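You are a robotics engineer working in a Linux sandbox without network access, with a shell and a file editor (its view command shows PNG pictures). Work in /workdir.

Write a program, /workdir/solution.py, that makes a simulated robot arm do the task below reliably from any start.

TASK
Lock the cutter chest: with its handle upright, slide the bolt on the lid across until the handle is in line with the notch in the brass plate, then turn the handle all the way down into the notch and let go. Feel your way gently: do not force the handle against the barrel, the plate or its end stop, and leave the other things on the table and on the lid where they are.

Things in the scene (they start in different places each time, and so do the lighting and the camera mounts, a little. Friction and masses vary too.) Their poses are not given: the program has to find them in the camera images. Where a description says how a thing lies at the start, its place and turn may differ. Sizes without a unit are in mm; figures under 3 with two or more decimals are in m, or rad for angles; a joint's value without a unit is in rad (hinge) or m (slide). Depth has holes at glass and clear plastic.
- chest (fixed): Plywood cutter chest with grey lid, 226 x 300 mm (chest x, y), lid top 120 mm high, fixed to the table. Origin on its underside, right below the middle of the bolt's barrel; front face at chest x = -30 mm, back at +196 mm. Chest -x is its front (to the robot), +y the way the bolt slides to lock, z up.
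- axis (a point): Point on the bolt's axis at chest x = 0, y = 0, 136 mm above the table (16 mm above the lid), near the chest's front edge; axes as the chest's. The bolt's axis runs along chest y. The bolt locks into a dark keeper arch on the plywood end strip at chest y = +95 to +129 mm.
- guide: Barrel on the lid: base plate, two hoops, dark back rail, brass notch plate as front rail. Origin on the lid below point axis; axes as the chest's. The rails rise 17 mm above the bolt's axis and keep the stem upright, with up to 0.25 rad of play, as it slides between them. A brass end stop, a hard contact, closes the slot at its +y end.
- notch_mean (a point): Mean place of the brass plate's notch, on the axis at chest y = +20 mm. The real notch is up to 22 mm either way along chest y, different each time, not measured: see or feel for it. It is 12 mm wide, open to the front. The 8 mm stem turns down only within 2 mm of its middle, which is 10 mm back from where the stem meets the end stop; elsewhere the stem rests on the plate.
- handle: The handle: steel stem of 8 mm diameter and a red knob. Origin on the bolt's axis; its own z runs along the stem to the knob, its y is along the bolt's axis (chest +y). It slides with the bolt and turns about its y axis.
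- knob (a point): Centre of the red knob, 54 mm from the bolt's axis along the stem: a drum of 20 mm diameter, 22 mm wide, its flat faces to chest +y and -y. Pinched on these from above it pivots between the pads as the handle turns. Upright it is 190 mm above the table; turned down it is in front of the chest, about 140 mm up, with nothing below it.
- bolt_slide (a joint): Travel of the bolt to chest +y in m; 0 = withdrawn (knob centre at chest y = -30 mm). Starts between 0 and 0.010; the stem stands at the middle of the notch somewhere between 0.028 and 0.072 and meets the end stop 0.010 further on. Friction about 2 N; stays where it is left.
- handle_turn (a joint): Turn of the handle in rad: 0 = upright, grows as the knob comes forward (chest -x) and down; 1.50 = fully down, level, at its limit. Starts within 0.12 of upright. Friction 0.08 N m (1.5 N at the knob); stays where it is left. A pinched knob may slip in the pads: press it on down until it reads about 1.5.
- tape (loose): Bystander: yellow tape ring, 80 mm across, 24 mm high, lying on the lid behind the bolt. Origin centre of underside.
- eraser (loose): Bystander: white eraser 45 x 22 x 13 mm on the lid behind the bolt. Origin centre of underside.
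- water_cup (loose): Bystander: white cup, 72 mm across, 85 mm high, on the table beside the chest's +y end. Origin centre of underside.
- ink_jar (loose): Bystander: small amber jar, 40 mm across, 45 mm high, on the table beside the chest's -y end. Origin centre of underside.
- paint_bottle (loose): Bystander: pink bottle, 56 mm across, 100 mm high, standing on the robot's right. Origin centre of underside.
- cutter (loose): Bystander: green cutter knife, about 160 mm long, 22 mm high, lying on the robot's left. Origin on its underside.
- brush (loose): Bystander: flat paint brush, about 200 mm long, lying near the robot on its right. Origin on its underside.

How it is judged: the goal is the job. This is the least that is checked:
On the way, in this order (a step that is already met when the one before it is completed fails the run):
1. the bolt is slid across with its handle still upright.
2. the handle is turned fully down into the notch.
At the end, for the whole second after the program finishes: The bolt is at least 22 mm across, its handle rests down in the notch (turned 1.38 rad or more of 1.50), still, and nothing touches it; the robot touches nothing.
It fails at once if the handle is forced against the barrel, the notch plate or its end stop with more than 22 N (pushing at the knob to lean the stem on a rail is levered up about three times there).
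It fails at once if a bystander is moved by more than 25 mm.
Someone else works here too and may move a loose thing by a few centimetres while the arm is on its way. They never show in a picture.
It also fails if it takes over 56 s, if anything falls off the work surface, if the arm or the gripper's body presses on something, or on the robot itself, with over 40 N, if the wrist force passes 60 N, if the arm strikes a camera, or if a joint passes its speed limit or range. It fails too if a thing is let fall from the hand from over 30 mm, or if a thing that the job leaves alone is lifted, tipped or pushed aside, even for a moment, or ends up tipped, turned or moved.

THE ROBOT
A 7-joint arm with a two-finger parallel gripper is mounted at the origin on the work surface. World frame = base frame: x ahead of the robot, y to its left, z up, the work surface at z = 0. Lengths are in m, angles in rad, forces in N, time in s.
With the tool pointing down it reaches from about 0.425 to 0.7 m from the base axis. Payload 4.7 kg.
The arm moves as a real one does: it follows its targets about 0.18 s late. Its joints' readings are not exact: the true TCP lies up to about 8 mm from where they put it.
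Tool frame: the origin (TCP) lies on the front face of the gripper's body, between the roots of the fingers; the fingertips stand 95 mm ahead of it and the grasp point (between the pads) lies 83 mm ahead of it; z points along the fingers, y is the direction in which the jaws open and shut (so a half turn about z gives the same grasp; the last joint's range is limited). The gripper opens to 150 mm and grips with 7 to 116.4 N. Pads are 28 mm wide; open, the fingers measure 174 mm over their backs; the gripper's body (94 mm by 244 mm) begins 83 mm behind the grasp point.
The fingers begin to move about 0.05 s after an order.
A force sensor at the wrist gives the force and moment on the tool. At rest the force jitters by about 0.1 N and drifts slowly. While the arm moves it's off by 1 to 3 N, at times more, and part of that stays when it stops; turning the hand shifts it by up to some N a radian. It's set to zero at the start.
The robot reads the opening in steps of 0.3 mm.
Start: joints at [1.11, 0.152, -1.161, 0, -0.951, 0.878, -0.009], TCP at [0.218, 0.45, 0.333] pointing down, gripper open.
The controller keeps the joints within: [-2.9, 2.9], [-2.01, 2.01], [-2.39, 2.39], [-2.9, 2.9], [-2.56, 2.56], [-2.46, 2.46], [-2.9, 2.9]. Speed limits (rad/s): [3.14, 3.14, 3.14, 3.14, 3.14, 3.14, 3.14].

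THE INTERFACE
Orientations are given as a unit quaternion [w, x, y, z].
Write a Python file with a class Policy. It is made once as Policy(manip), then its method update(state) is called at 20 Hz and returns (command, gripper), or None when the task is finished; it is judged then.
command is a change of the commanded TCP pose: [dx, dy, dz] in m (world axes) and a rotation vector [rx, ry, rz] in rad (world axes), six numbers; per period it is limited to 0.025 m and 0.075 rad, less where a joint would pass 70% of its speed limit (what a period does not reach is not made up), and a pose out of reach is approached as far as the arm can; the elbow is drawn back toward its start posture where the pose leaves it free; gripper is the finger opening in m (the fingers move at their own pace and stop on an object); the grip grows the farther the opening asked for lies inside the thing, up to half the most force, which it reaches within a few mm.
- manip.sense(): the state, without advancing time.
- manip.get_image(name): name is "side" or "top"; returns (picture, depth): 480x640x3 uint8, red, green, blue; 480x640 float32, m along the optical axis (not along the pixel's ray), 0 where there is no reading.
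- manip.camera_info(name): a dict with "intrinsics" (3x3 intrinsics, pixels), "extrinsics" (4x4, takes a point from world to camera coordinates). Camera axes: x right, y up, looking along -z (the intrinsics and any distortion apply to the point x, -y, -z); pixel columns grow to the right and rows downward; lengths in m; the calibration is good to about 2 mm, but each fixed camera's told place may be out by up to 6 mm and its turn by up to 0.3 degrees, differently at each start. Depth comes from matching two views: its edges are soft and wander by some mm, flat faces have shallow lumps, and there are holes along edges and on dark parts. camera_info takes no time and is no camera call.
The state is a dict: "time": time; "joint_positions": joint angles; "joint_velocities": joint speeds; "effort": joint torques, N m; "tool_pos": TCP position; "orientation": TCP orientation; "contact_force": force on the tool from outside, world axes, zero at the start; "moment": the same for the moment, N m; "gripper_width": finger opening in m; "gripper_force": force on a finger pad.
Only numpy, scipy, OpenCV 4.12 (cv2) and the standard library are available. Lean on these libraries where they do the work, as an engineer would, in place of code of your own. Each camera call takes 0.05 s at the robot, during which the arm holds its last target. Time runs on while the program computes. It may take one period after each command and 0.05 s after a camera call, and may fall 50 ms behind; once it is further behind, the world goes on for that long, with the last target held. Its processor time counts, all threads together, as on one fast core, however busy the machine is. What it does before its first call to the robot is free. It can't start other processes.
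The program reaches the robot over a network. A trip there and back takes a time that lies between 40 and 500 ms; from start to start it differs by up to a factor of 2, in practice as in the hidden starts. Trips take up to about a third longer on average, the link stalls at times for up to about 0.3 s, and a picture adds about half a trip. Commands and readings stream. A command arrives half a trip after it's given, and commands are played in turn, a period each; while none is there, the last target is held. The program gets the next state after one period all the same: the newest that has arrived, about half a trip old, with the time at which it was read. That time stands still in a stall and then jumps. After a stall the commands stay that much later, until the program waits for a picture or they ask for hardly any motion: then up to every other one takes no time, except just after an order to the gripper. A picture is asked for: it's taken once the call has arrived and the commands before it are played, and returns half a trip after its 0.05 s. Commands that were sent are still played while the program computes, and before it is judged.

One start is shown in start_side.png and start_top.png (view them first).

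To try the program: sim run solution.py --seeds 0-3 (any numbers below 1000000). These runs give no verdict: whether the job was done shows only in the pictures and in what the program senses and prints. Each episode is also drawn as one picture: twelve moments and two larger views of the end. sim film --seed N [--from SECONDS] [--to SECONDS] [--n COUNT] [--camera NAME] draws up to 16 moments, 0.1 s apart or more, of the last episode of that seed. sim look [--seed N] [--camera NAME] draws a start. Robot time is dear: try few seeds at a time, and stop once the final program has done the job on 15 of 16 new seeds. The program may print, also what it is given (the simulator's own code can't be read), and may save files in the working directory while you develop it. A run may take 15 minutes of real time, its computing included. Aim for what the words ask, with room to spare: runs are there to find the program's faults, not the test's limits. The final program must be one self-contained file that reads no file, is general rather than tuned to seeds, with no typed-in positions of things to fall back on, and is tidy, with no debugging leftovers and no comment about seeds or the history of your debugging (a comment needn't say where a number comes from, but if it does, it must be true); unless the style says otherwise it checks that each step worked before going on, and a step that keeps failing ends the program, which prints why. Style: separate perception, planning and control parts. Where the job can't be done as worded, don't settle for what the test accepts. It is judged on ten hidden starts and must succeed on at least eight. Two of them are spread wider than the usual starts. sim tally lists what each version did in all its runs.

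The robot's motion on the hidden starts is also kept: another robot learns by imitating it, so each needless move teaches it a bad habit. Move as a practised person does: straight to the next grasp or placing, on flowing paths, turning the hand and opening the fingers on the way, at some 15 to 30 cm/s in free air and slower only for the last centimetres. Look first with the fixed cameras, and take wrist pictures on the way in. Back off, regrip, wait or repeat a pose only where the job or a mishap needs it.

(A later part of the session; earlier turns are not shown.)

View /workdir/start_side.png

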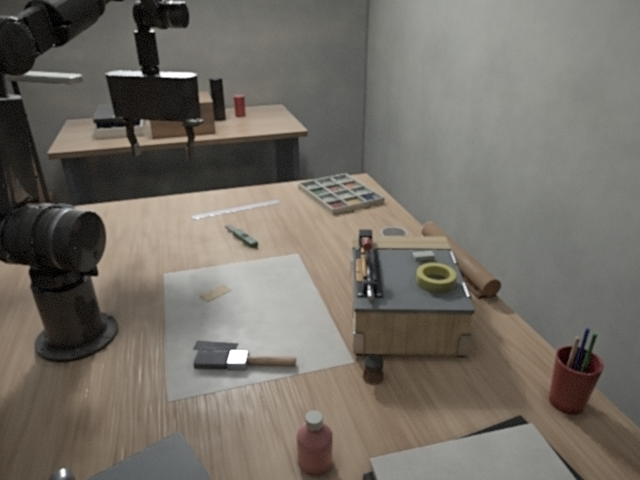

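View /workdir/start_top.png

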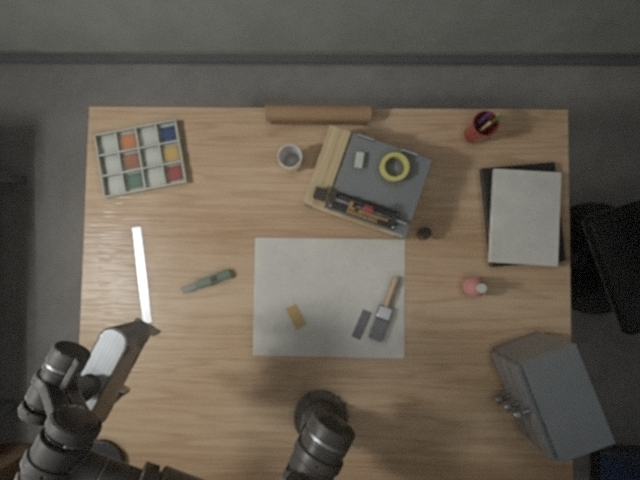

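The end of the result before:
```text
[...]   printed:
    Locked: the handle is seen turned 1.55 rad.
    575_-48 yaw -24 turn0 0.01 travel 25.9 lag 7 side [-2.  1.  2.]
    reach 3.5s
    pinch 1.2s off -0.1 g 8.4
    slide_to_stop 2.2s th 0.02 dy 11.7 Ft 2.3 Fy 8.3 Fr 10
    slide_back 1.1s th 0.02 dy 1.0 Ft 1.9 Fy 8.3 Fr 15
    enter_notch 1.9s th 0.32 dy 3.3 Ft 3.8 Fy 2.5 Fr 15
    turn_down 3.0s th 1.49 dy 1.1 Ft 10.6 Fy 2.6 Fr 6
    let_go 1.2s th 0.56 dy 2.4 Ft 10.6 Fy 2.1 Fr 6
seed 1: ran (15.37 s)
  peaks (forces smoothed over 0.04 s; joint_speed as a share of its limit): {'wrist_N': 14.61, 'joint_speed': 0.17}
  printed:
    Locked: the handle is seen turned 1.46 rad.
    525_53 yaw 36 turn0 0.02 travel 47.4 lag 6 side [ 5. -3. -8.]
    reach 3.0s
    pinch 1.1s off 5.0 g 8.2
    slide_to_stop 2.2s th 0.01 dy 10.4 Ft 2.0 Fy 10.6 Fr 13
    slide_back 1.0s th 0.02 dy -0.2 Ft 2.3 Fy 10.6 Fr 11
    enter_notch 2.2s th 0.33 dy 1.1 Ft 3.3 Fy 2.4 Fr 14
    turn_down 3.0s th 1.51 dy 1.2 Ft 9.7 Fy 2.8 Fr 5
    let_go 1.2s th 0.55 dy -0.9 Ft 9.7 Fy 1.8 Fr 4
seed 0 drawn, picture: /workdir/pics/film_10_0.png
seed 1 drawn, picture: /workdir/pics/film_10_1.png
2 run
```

```bash
cd /workdir; python plot.py logs/r_525_53.pkl 55; cp pics/plot.png pics/plot1.png;python plot.py logs/r_575_-48.pkl 65
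```

View /workdir/pics/plot.png

View /workdir/pics/plot1.png

View /workdir/pics/film_10_1.png

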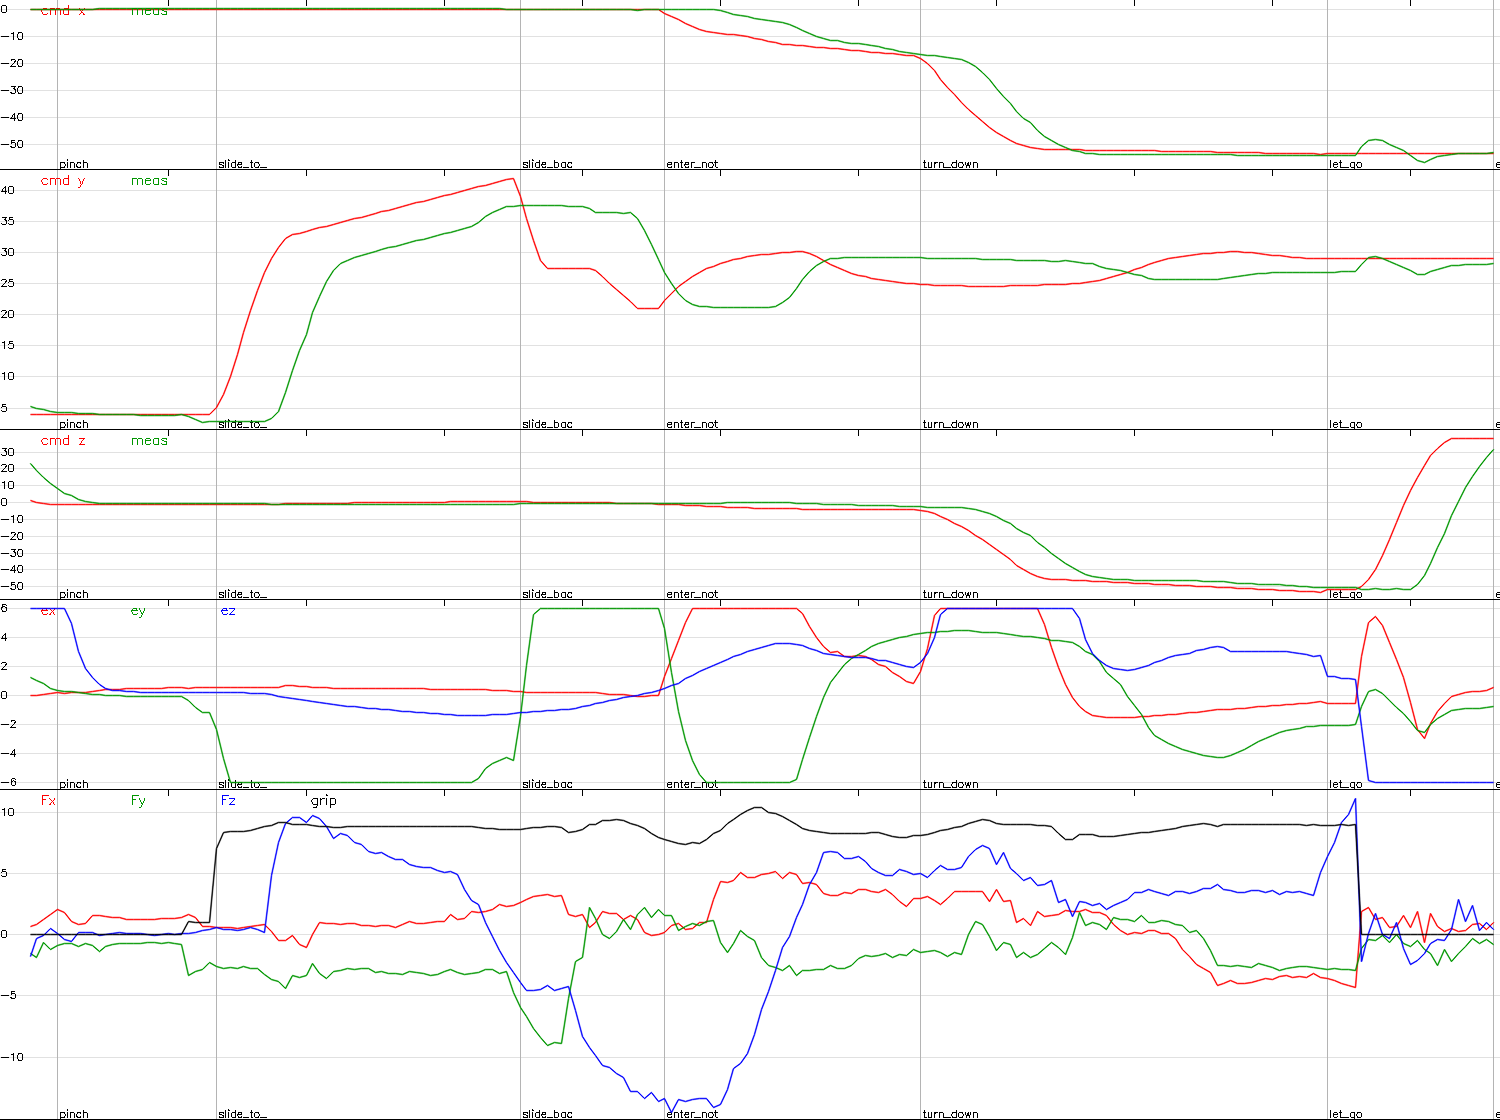

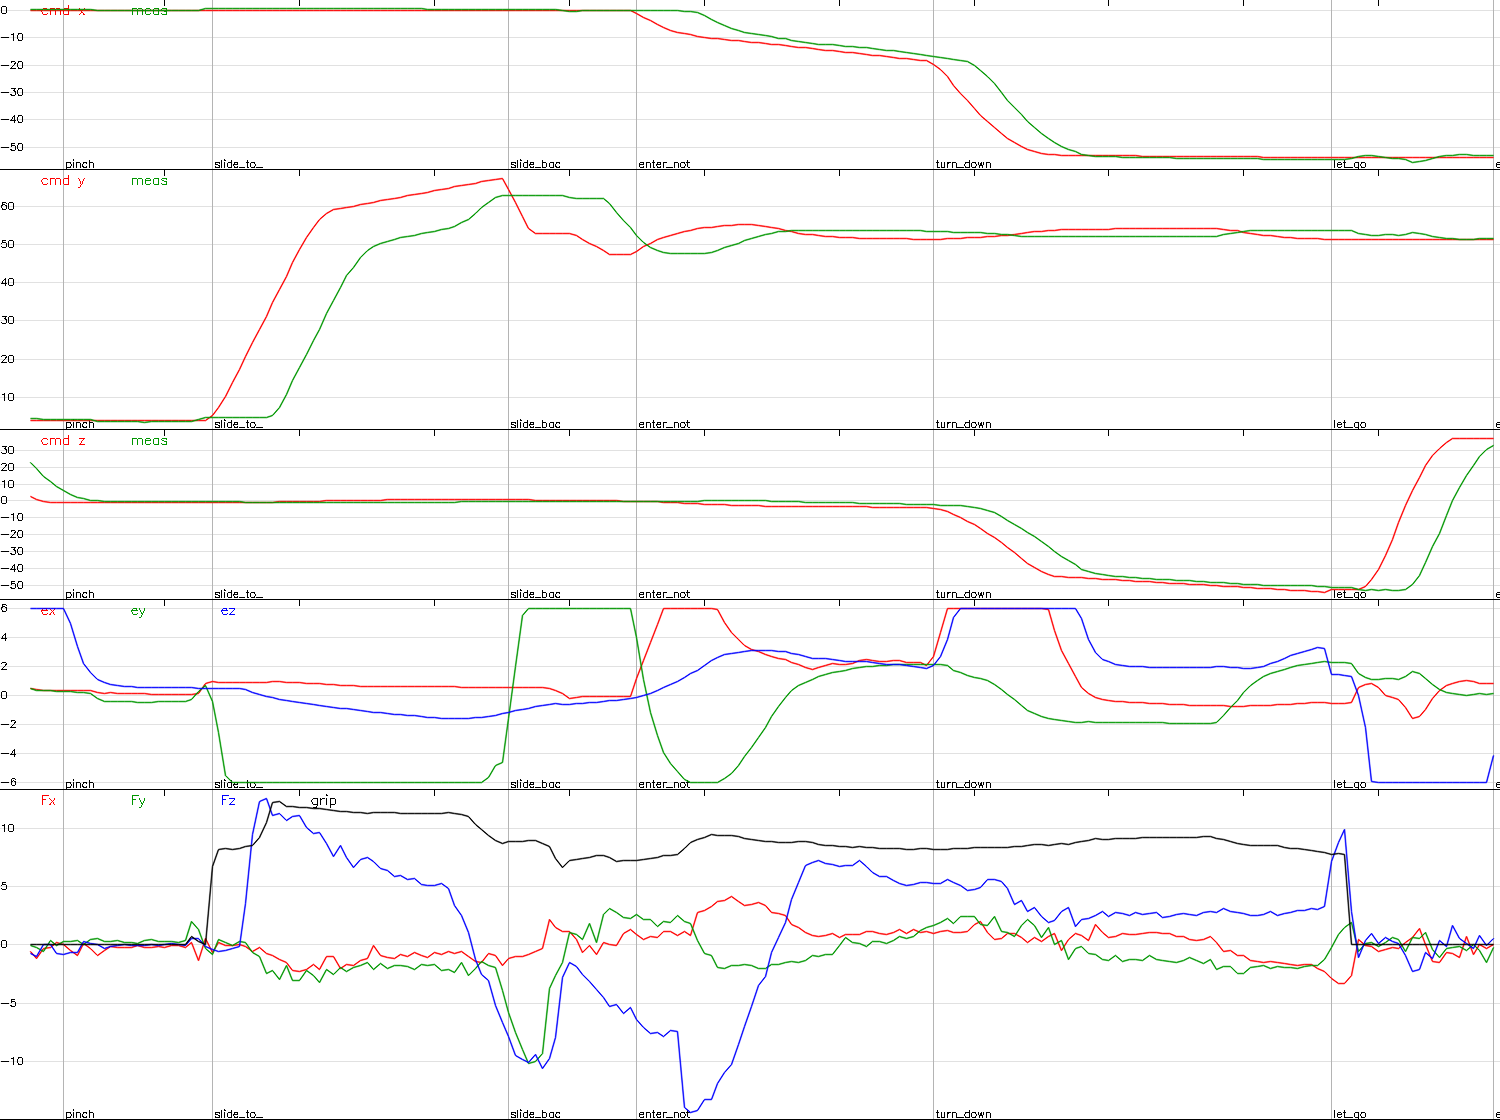

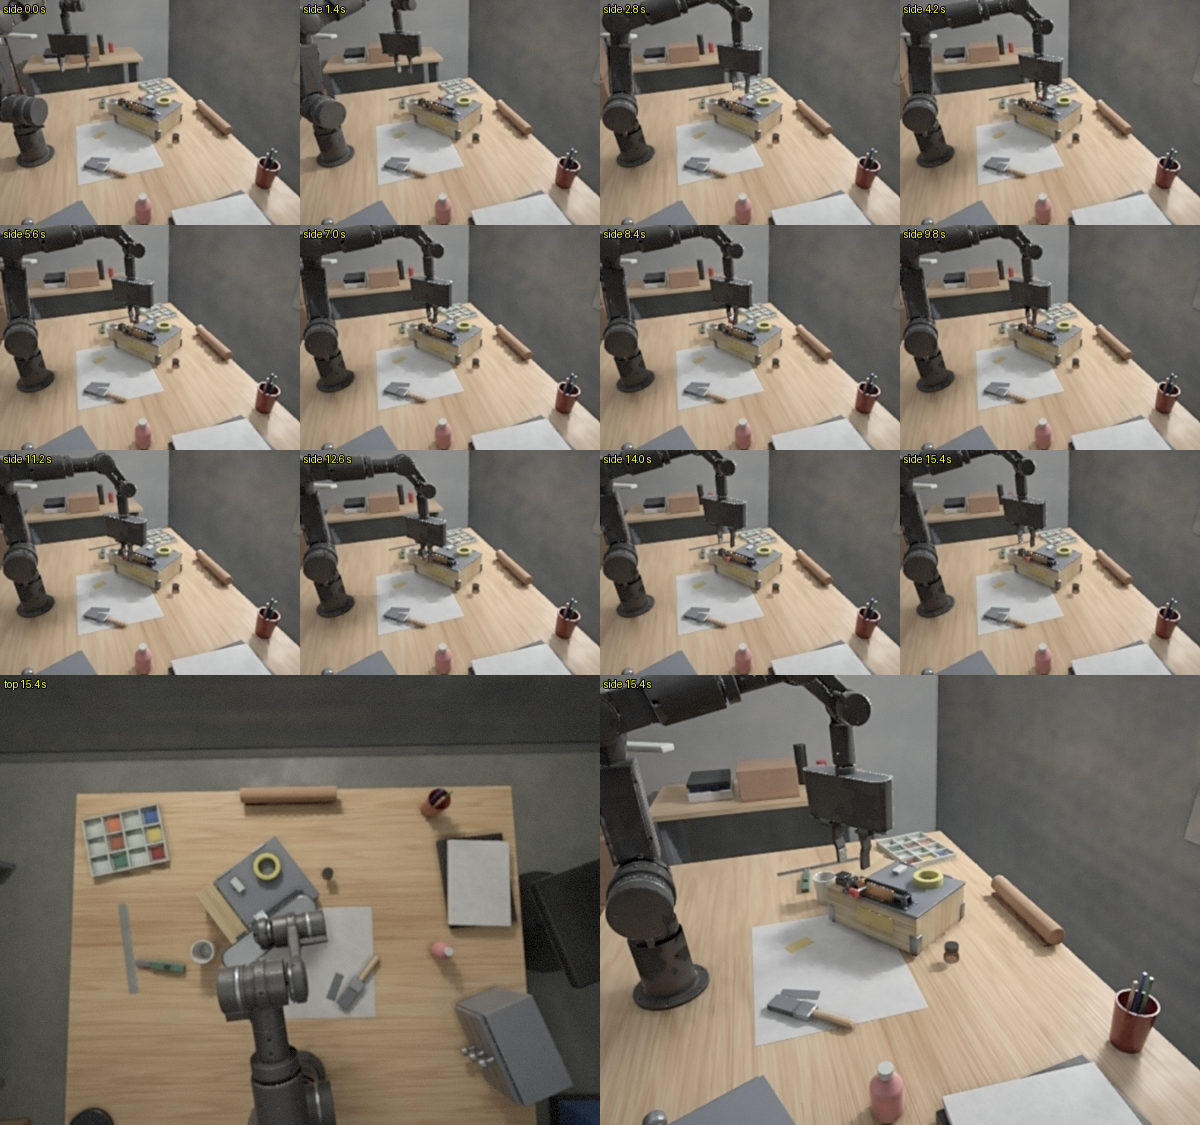

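```bash
cd /workdir; cat > jl.py <<'E'
import pickle,sys,numpy as np
from scipy.spatial.transform import Rotation
np.set_printoptions(precision=1,suppress=True,linewidth=250,floatmode='fixed')
log,A,knob,turn,trav=pickle.load(open(sys.argv[1],'rb'))[:5]
i0=[i for i,l in enumerate(log) if l[0]=='slide_to_stop'][0]
q0=log[i0-8][1]['joint_positions'];print(q0*100)
R0=Rotation.from_quat(np.roll(log[i0-8][1]['orientation'],-1))
for i in range(i0+int(sys.argv[2]),i0+int(sys.argv[3]),int(sys.argv[4])):
    ph,st,p,w=log[i][:4];R=Rotation.from_quat(np.roll(st['orientation'],-1))
    print('%.2f'%st['time'],ph[6:9],'c',(p-knob-[0,0,.083])@A*1e3,'g',(st['tool_pos']+R.apply([0,0,.083])-knob)@A*1e3,'r',(R*R0.inv()).as_rotvec()@A*1e3,'q',(st['joint_positions']-q0)*1e3,'F',st['contact_force']@A,'T',st['effort'][:6])
E
python jl.py logs/r_575_-48.pkl 0 100 2
```

```text
[  -8.4   36.7 -105.9   -0.0  -84.6   86.9   33.1]
4.98 to_ c [-0.0  5.2 -1.0] g [ 0.5  2.8 -0.9] r [-1.9  0.3 -0.8] q [-0.5 -0.0 -0.1 -1.7 -0.2  0.6 -0.0] F [ 0.6 -2.6  0.6] T [ -2.8 -37.4  15.6  -1.7   4.1  -1.3]
5.08 to_ c [-0.0 10.1 -1.0] g [ 0.5  2.8 -0.8] r [-1.9  0.2 -0.7] q [-0.5 -0.0 -0.1 -1.7 -0.2  0.5 -0.0] F [ 0.6 -2.6  0.4] T [ -2.4 -37.9  15.8  -0.9   3.8  -1.4]
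5.18 to_ c [-0.0 17.1 -1.0] g [ 0.5  2.8 -0.8] r [-1.9  0.2 -0.7] q [-0.5 -0.0 -0.1 -1.7 -0.2  0.5 -0.0] F [ 0.6 -2.6  0.4] T [ -1.8 -38.1  16.1  -0.4   3.6  -1.5]
5.28 to_ c [-0.0 23.9 -1.0] g [ 0.5  2.8 -0.8] r [-1.9  0.2 -1.9] q [-0.5 -0.0 -0.1 -1.7 -0.2  0.6  1.1] F [ 0.8 -2.8  0.4] T [  6.2 -31.3  20.3   0.3   3.9  -1.4]
5.38 to_ c [-0.0 29.0 -0.9] g [ 0.5  3.3 -0.9] r [-5.2 -0.9 -3.9] q [ 3.0  0.6  0.5 -5.3 -0.1  0.6  6.1] F [ 0.3 -3.6  4.9] T [  6.2 -22.6  31.9   1.2   5.1  -0.5]
5.48 to_ c [-0.0 32.2 -0.8] g [ 0.7  7.6 -1.0] r [-7.8 -2.3 -4.5] q [12.0  4.7  5.3 -8.2  0.7  1.7 15.3] F [-0.5 -4.4  9.1] T [  6.1 -20.8  31.6   1.9   5.6   0.3]
5.58 to_ c [-0.0 33.1 -0.7] g [ 0.6 14.3 -1.0] r [-7.6 -2.6 -3.8] q [22.9 10.9 12.7 -8.1  3.1  5.1 25.5] F [-0.8 -3.5  9.6] T [  4.8 -21.2  31.6   1.9   5.5   0.4]
5.68 to_ c [-0.0 33.6 -0.6] g [ 0.5 20.3 -1.0] r [-7.2 -2.6 -3.5] q [32.2 16.8 19.8 -7.8  5.2  8.3 34.6] F [ 0.1 -2.3  9.8] T [  4.6 -21.6  31.6   1.9   5.5   0.4]
5.78 to_ c [-0.0 34.2 -0.4] g [ 0.5 25.3 -1.0] r [-5.5 -2.6 -3.1] q [39.0 21.3 25.2 -6.1  6.9 10.5 41.2] F [ 0.9 -3.6  8.9] T [  4.4 -22.1  31.6   2.0   5.3   0.5]
5.88 to_ c [-0.0 34.8 -0.3] g [ 0.4 28.2 -1.0] r [-4.2 -2.5 -2.9] q [42.7 23.8 28.3 -4.9  8.0 11.7 44.9] F [ 0.8 -2.9  8.3] T [  4.3 -22.4  31.9   1.9   5.2   0.6]
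5.98 to_ c [-0.0 35.4 -0.2] g [ 0.4 29.2 -1.0] r [-4.3 -2.3 -3.1] q [44.4 25.1 30.0 -4.9  8.3 12.6 46.8] F [ 0.9 -2.8  7.5] T [  5.0 -22.4  32.1   1.9   5.2   0.6]
6.08 to_ c [-0.0 35.9 -0.1] g [ 0.4 29.9 -1.0] r [-4.4 -2.1 -3.2] q [45.5 26.0 31.1 -4.9  8.5 13.2 48.0] F [ 0.7 -2.7  6.8] T [  5.0 -22.7  32.2   2.0   5.2   0.6]
6.18 to_ c [-0.0 36.5 -0.0] g [ 0.4 30.5 -1.0] r [-4.5 -2.0 -3.3] q [46.4 26.8 32.1 -4.9  8.7 13.8 49.0] F [ 0.8 -3.0  6.7] T [  5.0 -22.9  32.5   1.9   5.2   0.7]
6.28 to_ c [-0.0 37.1  0.1] g [ 0.4 31.0 -1.0] r [-4.5 -1.9 -3.4] q [47.3 27.5 33.0 -4.9  8.9 14.3 49.9] F [ 0.6 -3.2  6.1] T [  5.1 -23.1  32.6   1.9   5.2   0.6]
6.38 to_ c [-0.0 37.6  0.1] g [ 0.4 31.6 -1.0] r [-4.6 -1.8 -3.4] q [48.2 28.2 33.9 -4.9  9.1 14.7 50.8] F [ 1.1 -3.0  5.8] T [  5.1 -23.2  32.7   1.8   5.3   0.7]
6.48 to_ c [-0.0 38.2  0.2] g [ 0.4 32.1 -1.0] r [-4.6 -1.7 -3.4] q [49.0 28.9 34.8 -4.9  9.3 15.2 51.7] F [ 0.9 -3.2  5.5] T [  5.1 -23.4  32.8   2.0   5.2   0.8]
6.58 to_ c [-0.0 38.8  0.3] g [ 0.4 32.7 -1.0] r [-4.6 -1.6 -3.4] q [49.9 29.6 35.6 -5.0  9.4 15.6 52.6] F [ 1.1 -3.2  5.2] T [  5.1 -23.6  32.9   1.9   5.3   0.7]
6.68 to_ c [-0.0 39.4  0.4] g [ 0.4 33.2 -1.0] r [-4.7 -1.6 -3.4] q [50.8 30.3 36.5 -5.0  9.6 16.1 53.5] F [ 1.7 -2.8  5.2] T [  5.2 -23.8  33.1   1.9   5.2   0.7]
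6.78 to_ c [-0.0 39.9  0.4] g [ 0.4 33.8 -1.0] r [-4.8 -1.2 -3.4] q [51.8 31.4 37.8 -5.0  9.9 17.1 54.4] F [ 1.4 -3.2  3.7] T [  5.5 -24.2  33.8   2.9   5.3   0.9]
6.87 to_ c [-0.0 40.5  0.5] g [ 0.4 34.7 -1.0] r [-4.7 -0.5 -3.0] q [52.9 33.0 39.9 -4.6 10.3 18.5 55.2] F [ 1.8 -3.1  2.5] T [  5.5 -25.3  34.5   2.6   5.2   0.9]
6.98 to_ c [-0.0 41.1  0.5] g [ 0.3 36.4 -0.9] r [-4.0  0.3 -2.2] q [54.8 35.2 42.7 -3.6 10.8 20.1 56.4] F [ 2.1 -2.8 -0.2] T [  5.4 -26.5  35.6   2.7   5.2   1.0]
7.08 to_ c [-0.0 41.6  0.4] g [ 0.3 37.4 -0.9] r [-4.0  0.8 -1.7] q [56.2 36.7 44.7 -3.4 11.0 21.3 57.4] F [ 2.3 -3.0 -2.3] T [  5.6 -27.6  36.6   2.7   5.5   1.1]
7.18 bac c [-0.0 38.9  0.4] g [ 0.2 37.4 -0.8] r [-4.7  1.6 -1.8] q [56.7 37.7 46.2 -3.8 10.9 22.6 57.9] F [ 2.7 -6.0 -3.9] T [  7.5 -28.4  37.7   4.4   5.9   0.9]
7.28 bac c [-0.0 31.9  0.3] g [ 0.2 37.5 -0.8] r [-5.2  2.2 -2.2] q [57.0 38.6 47.2 -4.0 10.8 23.5 58.6] F [ 3.1 -7.6 -4.6] T [  8.7 -28.7  38.2   4.6   6.0   0.8]
7.38 bac c [-0.0 27.4  0.3] g [ 0.2 37.5 -0.8] r [-5.6  2.6 -2.7] q [57.2 39.2 48.0 -4.2 10.8 24.2 59.2] F [ 3.3 -9.1 -4.1] T [  9.6 -28.7  38.1   4.6   6.2   0.8]
7.47 bac c [-0.0 27.4  0.2] g [ 0.2 37.5 -0.8] r [-5.6  2.6 -2.5] q [57.2 39.2 48.1 -4.2 10.8 24.2 59.0] F [ 3.2 -8.9 -4.4] T [ -0.6 -41.7  30.8   4.6   5.4   0.1]
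7.58 bac c [-0.0 27.4  0.1] g [ 0.2 37.3 -0.8] r [-1.6  4.2 -0.4] q [53.7 38.8 47.7  0.1 10.8 24.1 54.0] F [ 1.5 -2.2 -6.2] T [ -4.2 -59.2  17.4   2.3   3.5  -1.5]
7.67 bac c [-0.0 27.4 -0.0] g [ 0.2 37.1 -0.7] r [7.1 4.1 4.0] q [47.4 34.8 42.8  8.2 10.9 20.0 44.6] F [ 0.6  2.2 -9.2] T [ -3.7 -59.5  18.6   1.3   1.9  -1.0]
7.78 bac c [-0.0 26.1 -0.2] g [ 0.1 36.4 -0.7] r [7.9 0.8 3.9] q [46.6 30.2 37.2  7.7 10.0 14.8 43.9] F [  1.9   0.0 -10.7] T [ -4.2 -59.8  19.1  -1.4   1.3  -1.0]
7.88 bac c [-0.0 24.1 -0.3] g [ 0.0 36.3 -0.6] r [ 8.9 -1.5  4.0] q [46.6 27.5 34.1  7.8  8.5 10.4 43.7] F [  1.8   0.2 -11.3] T [ -4.3 -60.8  19.5  -3.9   1.4  -0.8]
7.98 bac c [ 0.0 22.1 -0.5] g [-0.0 36.4 -0.6] r [ 7.6 -3.7  3.5] q [48.1 25.8 32.1  5.8  7.7  7.7 45.5] F [  1.6   0.4 -12.8] T [ -7.3 -61.5  19.9  -3.8   1.5  -0.1]
8.07 bac c [ 0.0 21.1 -0.7] g [-0.1 33.6 -0.6] r [ 6.4 -2.7  3.4] q [44.3 24.2 30.2  5.0  6.8  7.9 41.7] F [  0.2   2.2 -13.4] T [ -5.7 -61.7  20.1  -4.6   1.7   0.6]
8.18 bac c [ 0.0 21.1 -0.9] g [-0.0 28.8 -0.5] r [ 3.7 -1.1  4.5] q [38.2 21.7 27.3  3.1  5.8  9.0 34.1] F [  0.0   2.1 -13.7] T [ -5.6 -62.1  20.4  -4.7   1.8   0.8]
8.28 not c [-2.5 23.5 -1.1] g [ 0.0 25.0 -0.5] r [ 2.0 -0.1  5.6] q [32.9 19.4 24.5  1.9  5.1  9.4 27.6] F [  0.8   1.6 -14.5] T [ -5.5 -62.1  20.5  -4.6   1.9   0.7]
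8.38 not c [-5.0 25.4 -1.5] g [ 0.1 22.2 -0.4] r [0.9 0.6 6.3] q [29.1 17.7 22.6  1.0  4.7  9.8 23.0] F [  0.4   0.7 -13.6] T [ -4.9 -61.7  20.4  -4.3   1.7   0.4]
8.48 not c [-7.2 26.8 -2.0] g [ 0.1 21.3 -0.4] r [0.4 0.5 5.1] q [28.0 16.6 21.3  0.6  4.6  9.6 22.9] F [  1.0   0.8 -13.4] T [ -3.7 -62.2  20.2  -4.2   1.5  -0.1]
8.58 not c [-8.5 27.8 -2.4] g [-0.1 21.1 -0.3] r [ 0.8 -1.4  1.1] q [28.0 14.1 18.1  0.3  4.6  7.0 26.9] F [  2.9   1.2 -14.1] T [  3.7 -62.2  19.6  -4.3   0.9  -0.6]
8.68 not c [-9.1 28.5 -2.7] g [-1.0 21.2 -0.2] r [-0.1 -3.4 -2.8] q [29.9  9.9 13.2 -1.4  3.7  3.8 32.6] F [  4.2  -1.4 -12.6] T [  4.3 -60.2  19.1  -2.8   0.7  -0.5]
8.78 not c [-9.6 29.1 -2.9] g [-2.1 21.1 -0.1] r [ 0.4 -4.8 -6.9] q [30.4  5.2  7.7 -1.3  2.4  0.3 37.1] F [  5.1   0.3 -10.5] T [  4.3 -58.7  18.2  -2.3   0.2  -0.2]
8.88 not c [-10.5  29.4  -3.2] g [-3.1 21.1 -0.1] r [ 0.7 -5.7 -9.9] q [31.1  1.7  3.5 -1.4  1.4 -2.4 40.8] F [ 4.7 -0.5 -8.2] T [  4.3 -56.7  17.3  -1.9  -0.0  -0.1]
8.98 not c [-11.7  29.7  -3.5] g [-4.0 21.2 -0.1] r [-3.5 -7.2 -9.4] q [35.1 -0.4  0.9 -5.9  0.6 -3.5 43.6] F [ 5.0 -2.5 -4.6] T [  4.6 -54.7  16.2  -1.0  -0.1  -0.2]
9.08 not c [-12.7  29.9  -3.7] g [-4.8 21.9 -0.1] r [-6.9 -8.5 -7.4] q [39.4 -1.7 -0.9 -9.6  0.1 -4.4 45.5] F [ 4.6 -2.9 -1.1] T [  7.2 -53.0  15.1   1.9  -0.4  -0.2]
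9.18 not c [-13.2  30.1  -3.8] g [-6.6 24.2 -0.3] r [-6.1 -7.6 -4.4] q [43.5 -3.5 -3.4 -8.5 -0.7 -5.3 46.8] F [ 5.0 -3.3  1.4] T [  6.4 -50.8  14.1   3.0  -0.4  -0.4]
9.28 not c [-13.6  29.9  -3.9] g [-8.9 26.9 -0.6] r [-3.2 -5.6 -1.9] q [46.8 -5.9 -6.8 -5.1 -1.7 -6.7 48.0] F [ 4.3 -2.9  4.1] T [  5.5 -48.8  13.4   2.9  -0.5  -0.6]
9.38 not c [-14.1  28.7  -3.9] g [-10.8  28.6  -1.0] r [-1.6 -4.0 -0.4] q [ 49.1  -8.1 -10.3  -3.0  -2.8  -8.0  49.0] F [ 3.4 -2.9  6.7] T [  5.3 -47.3  12.7   2.7  -0.4  -0.7]
9.45 not c [-14.5  27.5  -4.0] g [-11.5  29.0  -1.2] r [-1.5 -3.5  0.1] q [ 50.0  -9.3 -12.0  -2.7  -3.3  -8.7  49.5] F [ 3.2 -2.7  6.8] T [  5.3 -47.1  12.7   2.7  -0.4  -0.8]
9.57 not c [-15.0  26.7  -4.0] g [-12.3  29.2  -1.4] r [-1.4 -3.4  0.4] q [ 50.8 -11.1 -14.6  -2.6  -3.9 -10.0  50.0] F [ 3.4 -2.5  6.3] T [  5.3 -47.3  12.6   2.8  -0.3  -0.8]
9.68 not c [-15.5  26.1  -4.1] g [-12.8  29.1  -1.5] r [-1.0 -3.9  0.5] q [ 50.8 -13.1 -17.3  -2.4  -4.4 -11.9  50.0] F [ 3.7 -1.7  6.0] T [  2.3 -47.5  12.7   2.7  -0.5  -0.7]
9.78 not c [-15.9  25.6  -4.2] g [-13.8  29.1  -1.8] r [-0.4 -3.4  0.7] q [ 50.8 -15.2 -20.3  -1.6  -5.3 -13.3  50.0] F [ 3.4 -1.7  5.1] T [ -0.3 -47.8  13.0   2.8  -0.6  -0.7]
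9.88 not c [-16.4  25.3  -4.3] g [-14.8  29.1  -2.0] r [ 0.2 -2.5  2.3] q [ 50.8 -17.3 -23.3  -0.8  -6.2 -14.6  48.5] F [ 3.3 -1.9  4.9] T [ -3.0 -47.8  13.0   3.0  -0.4  -0.7]
```

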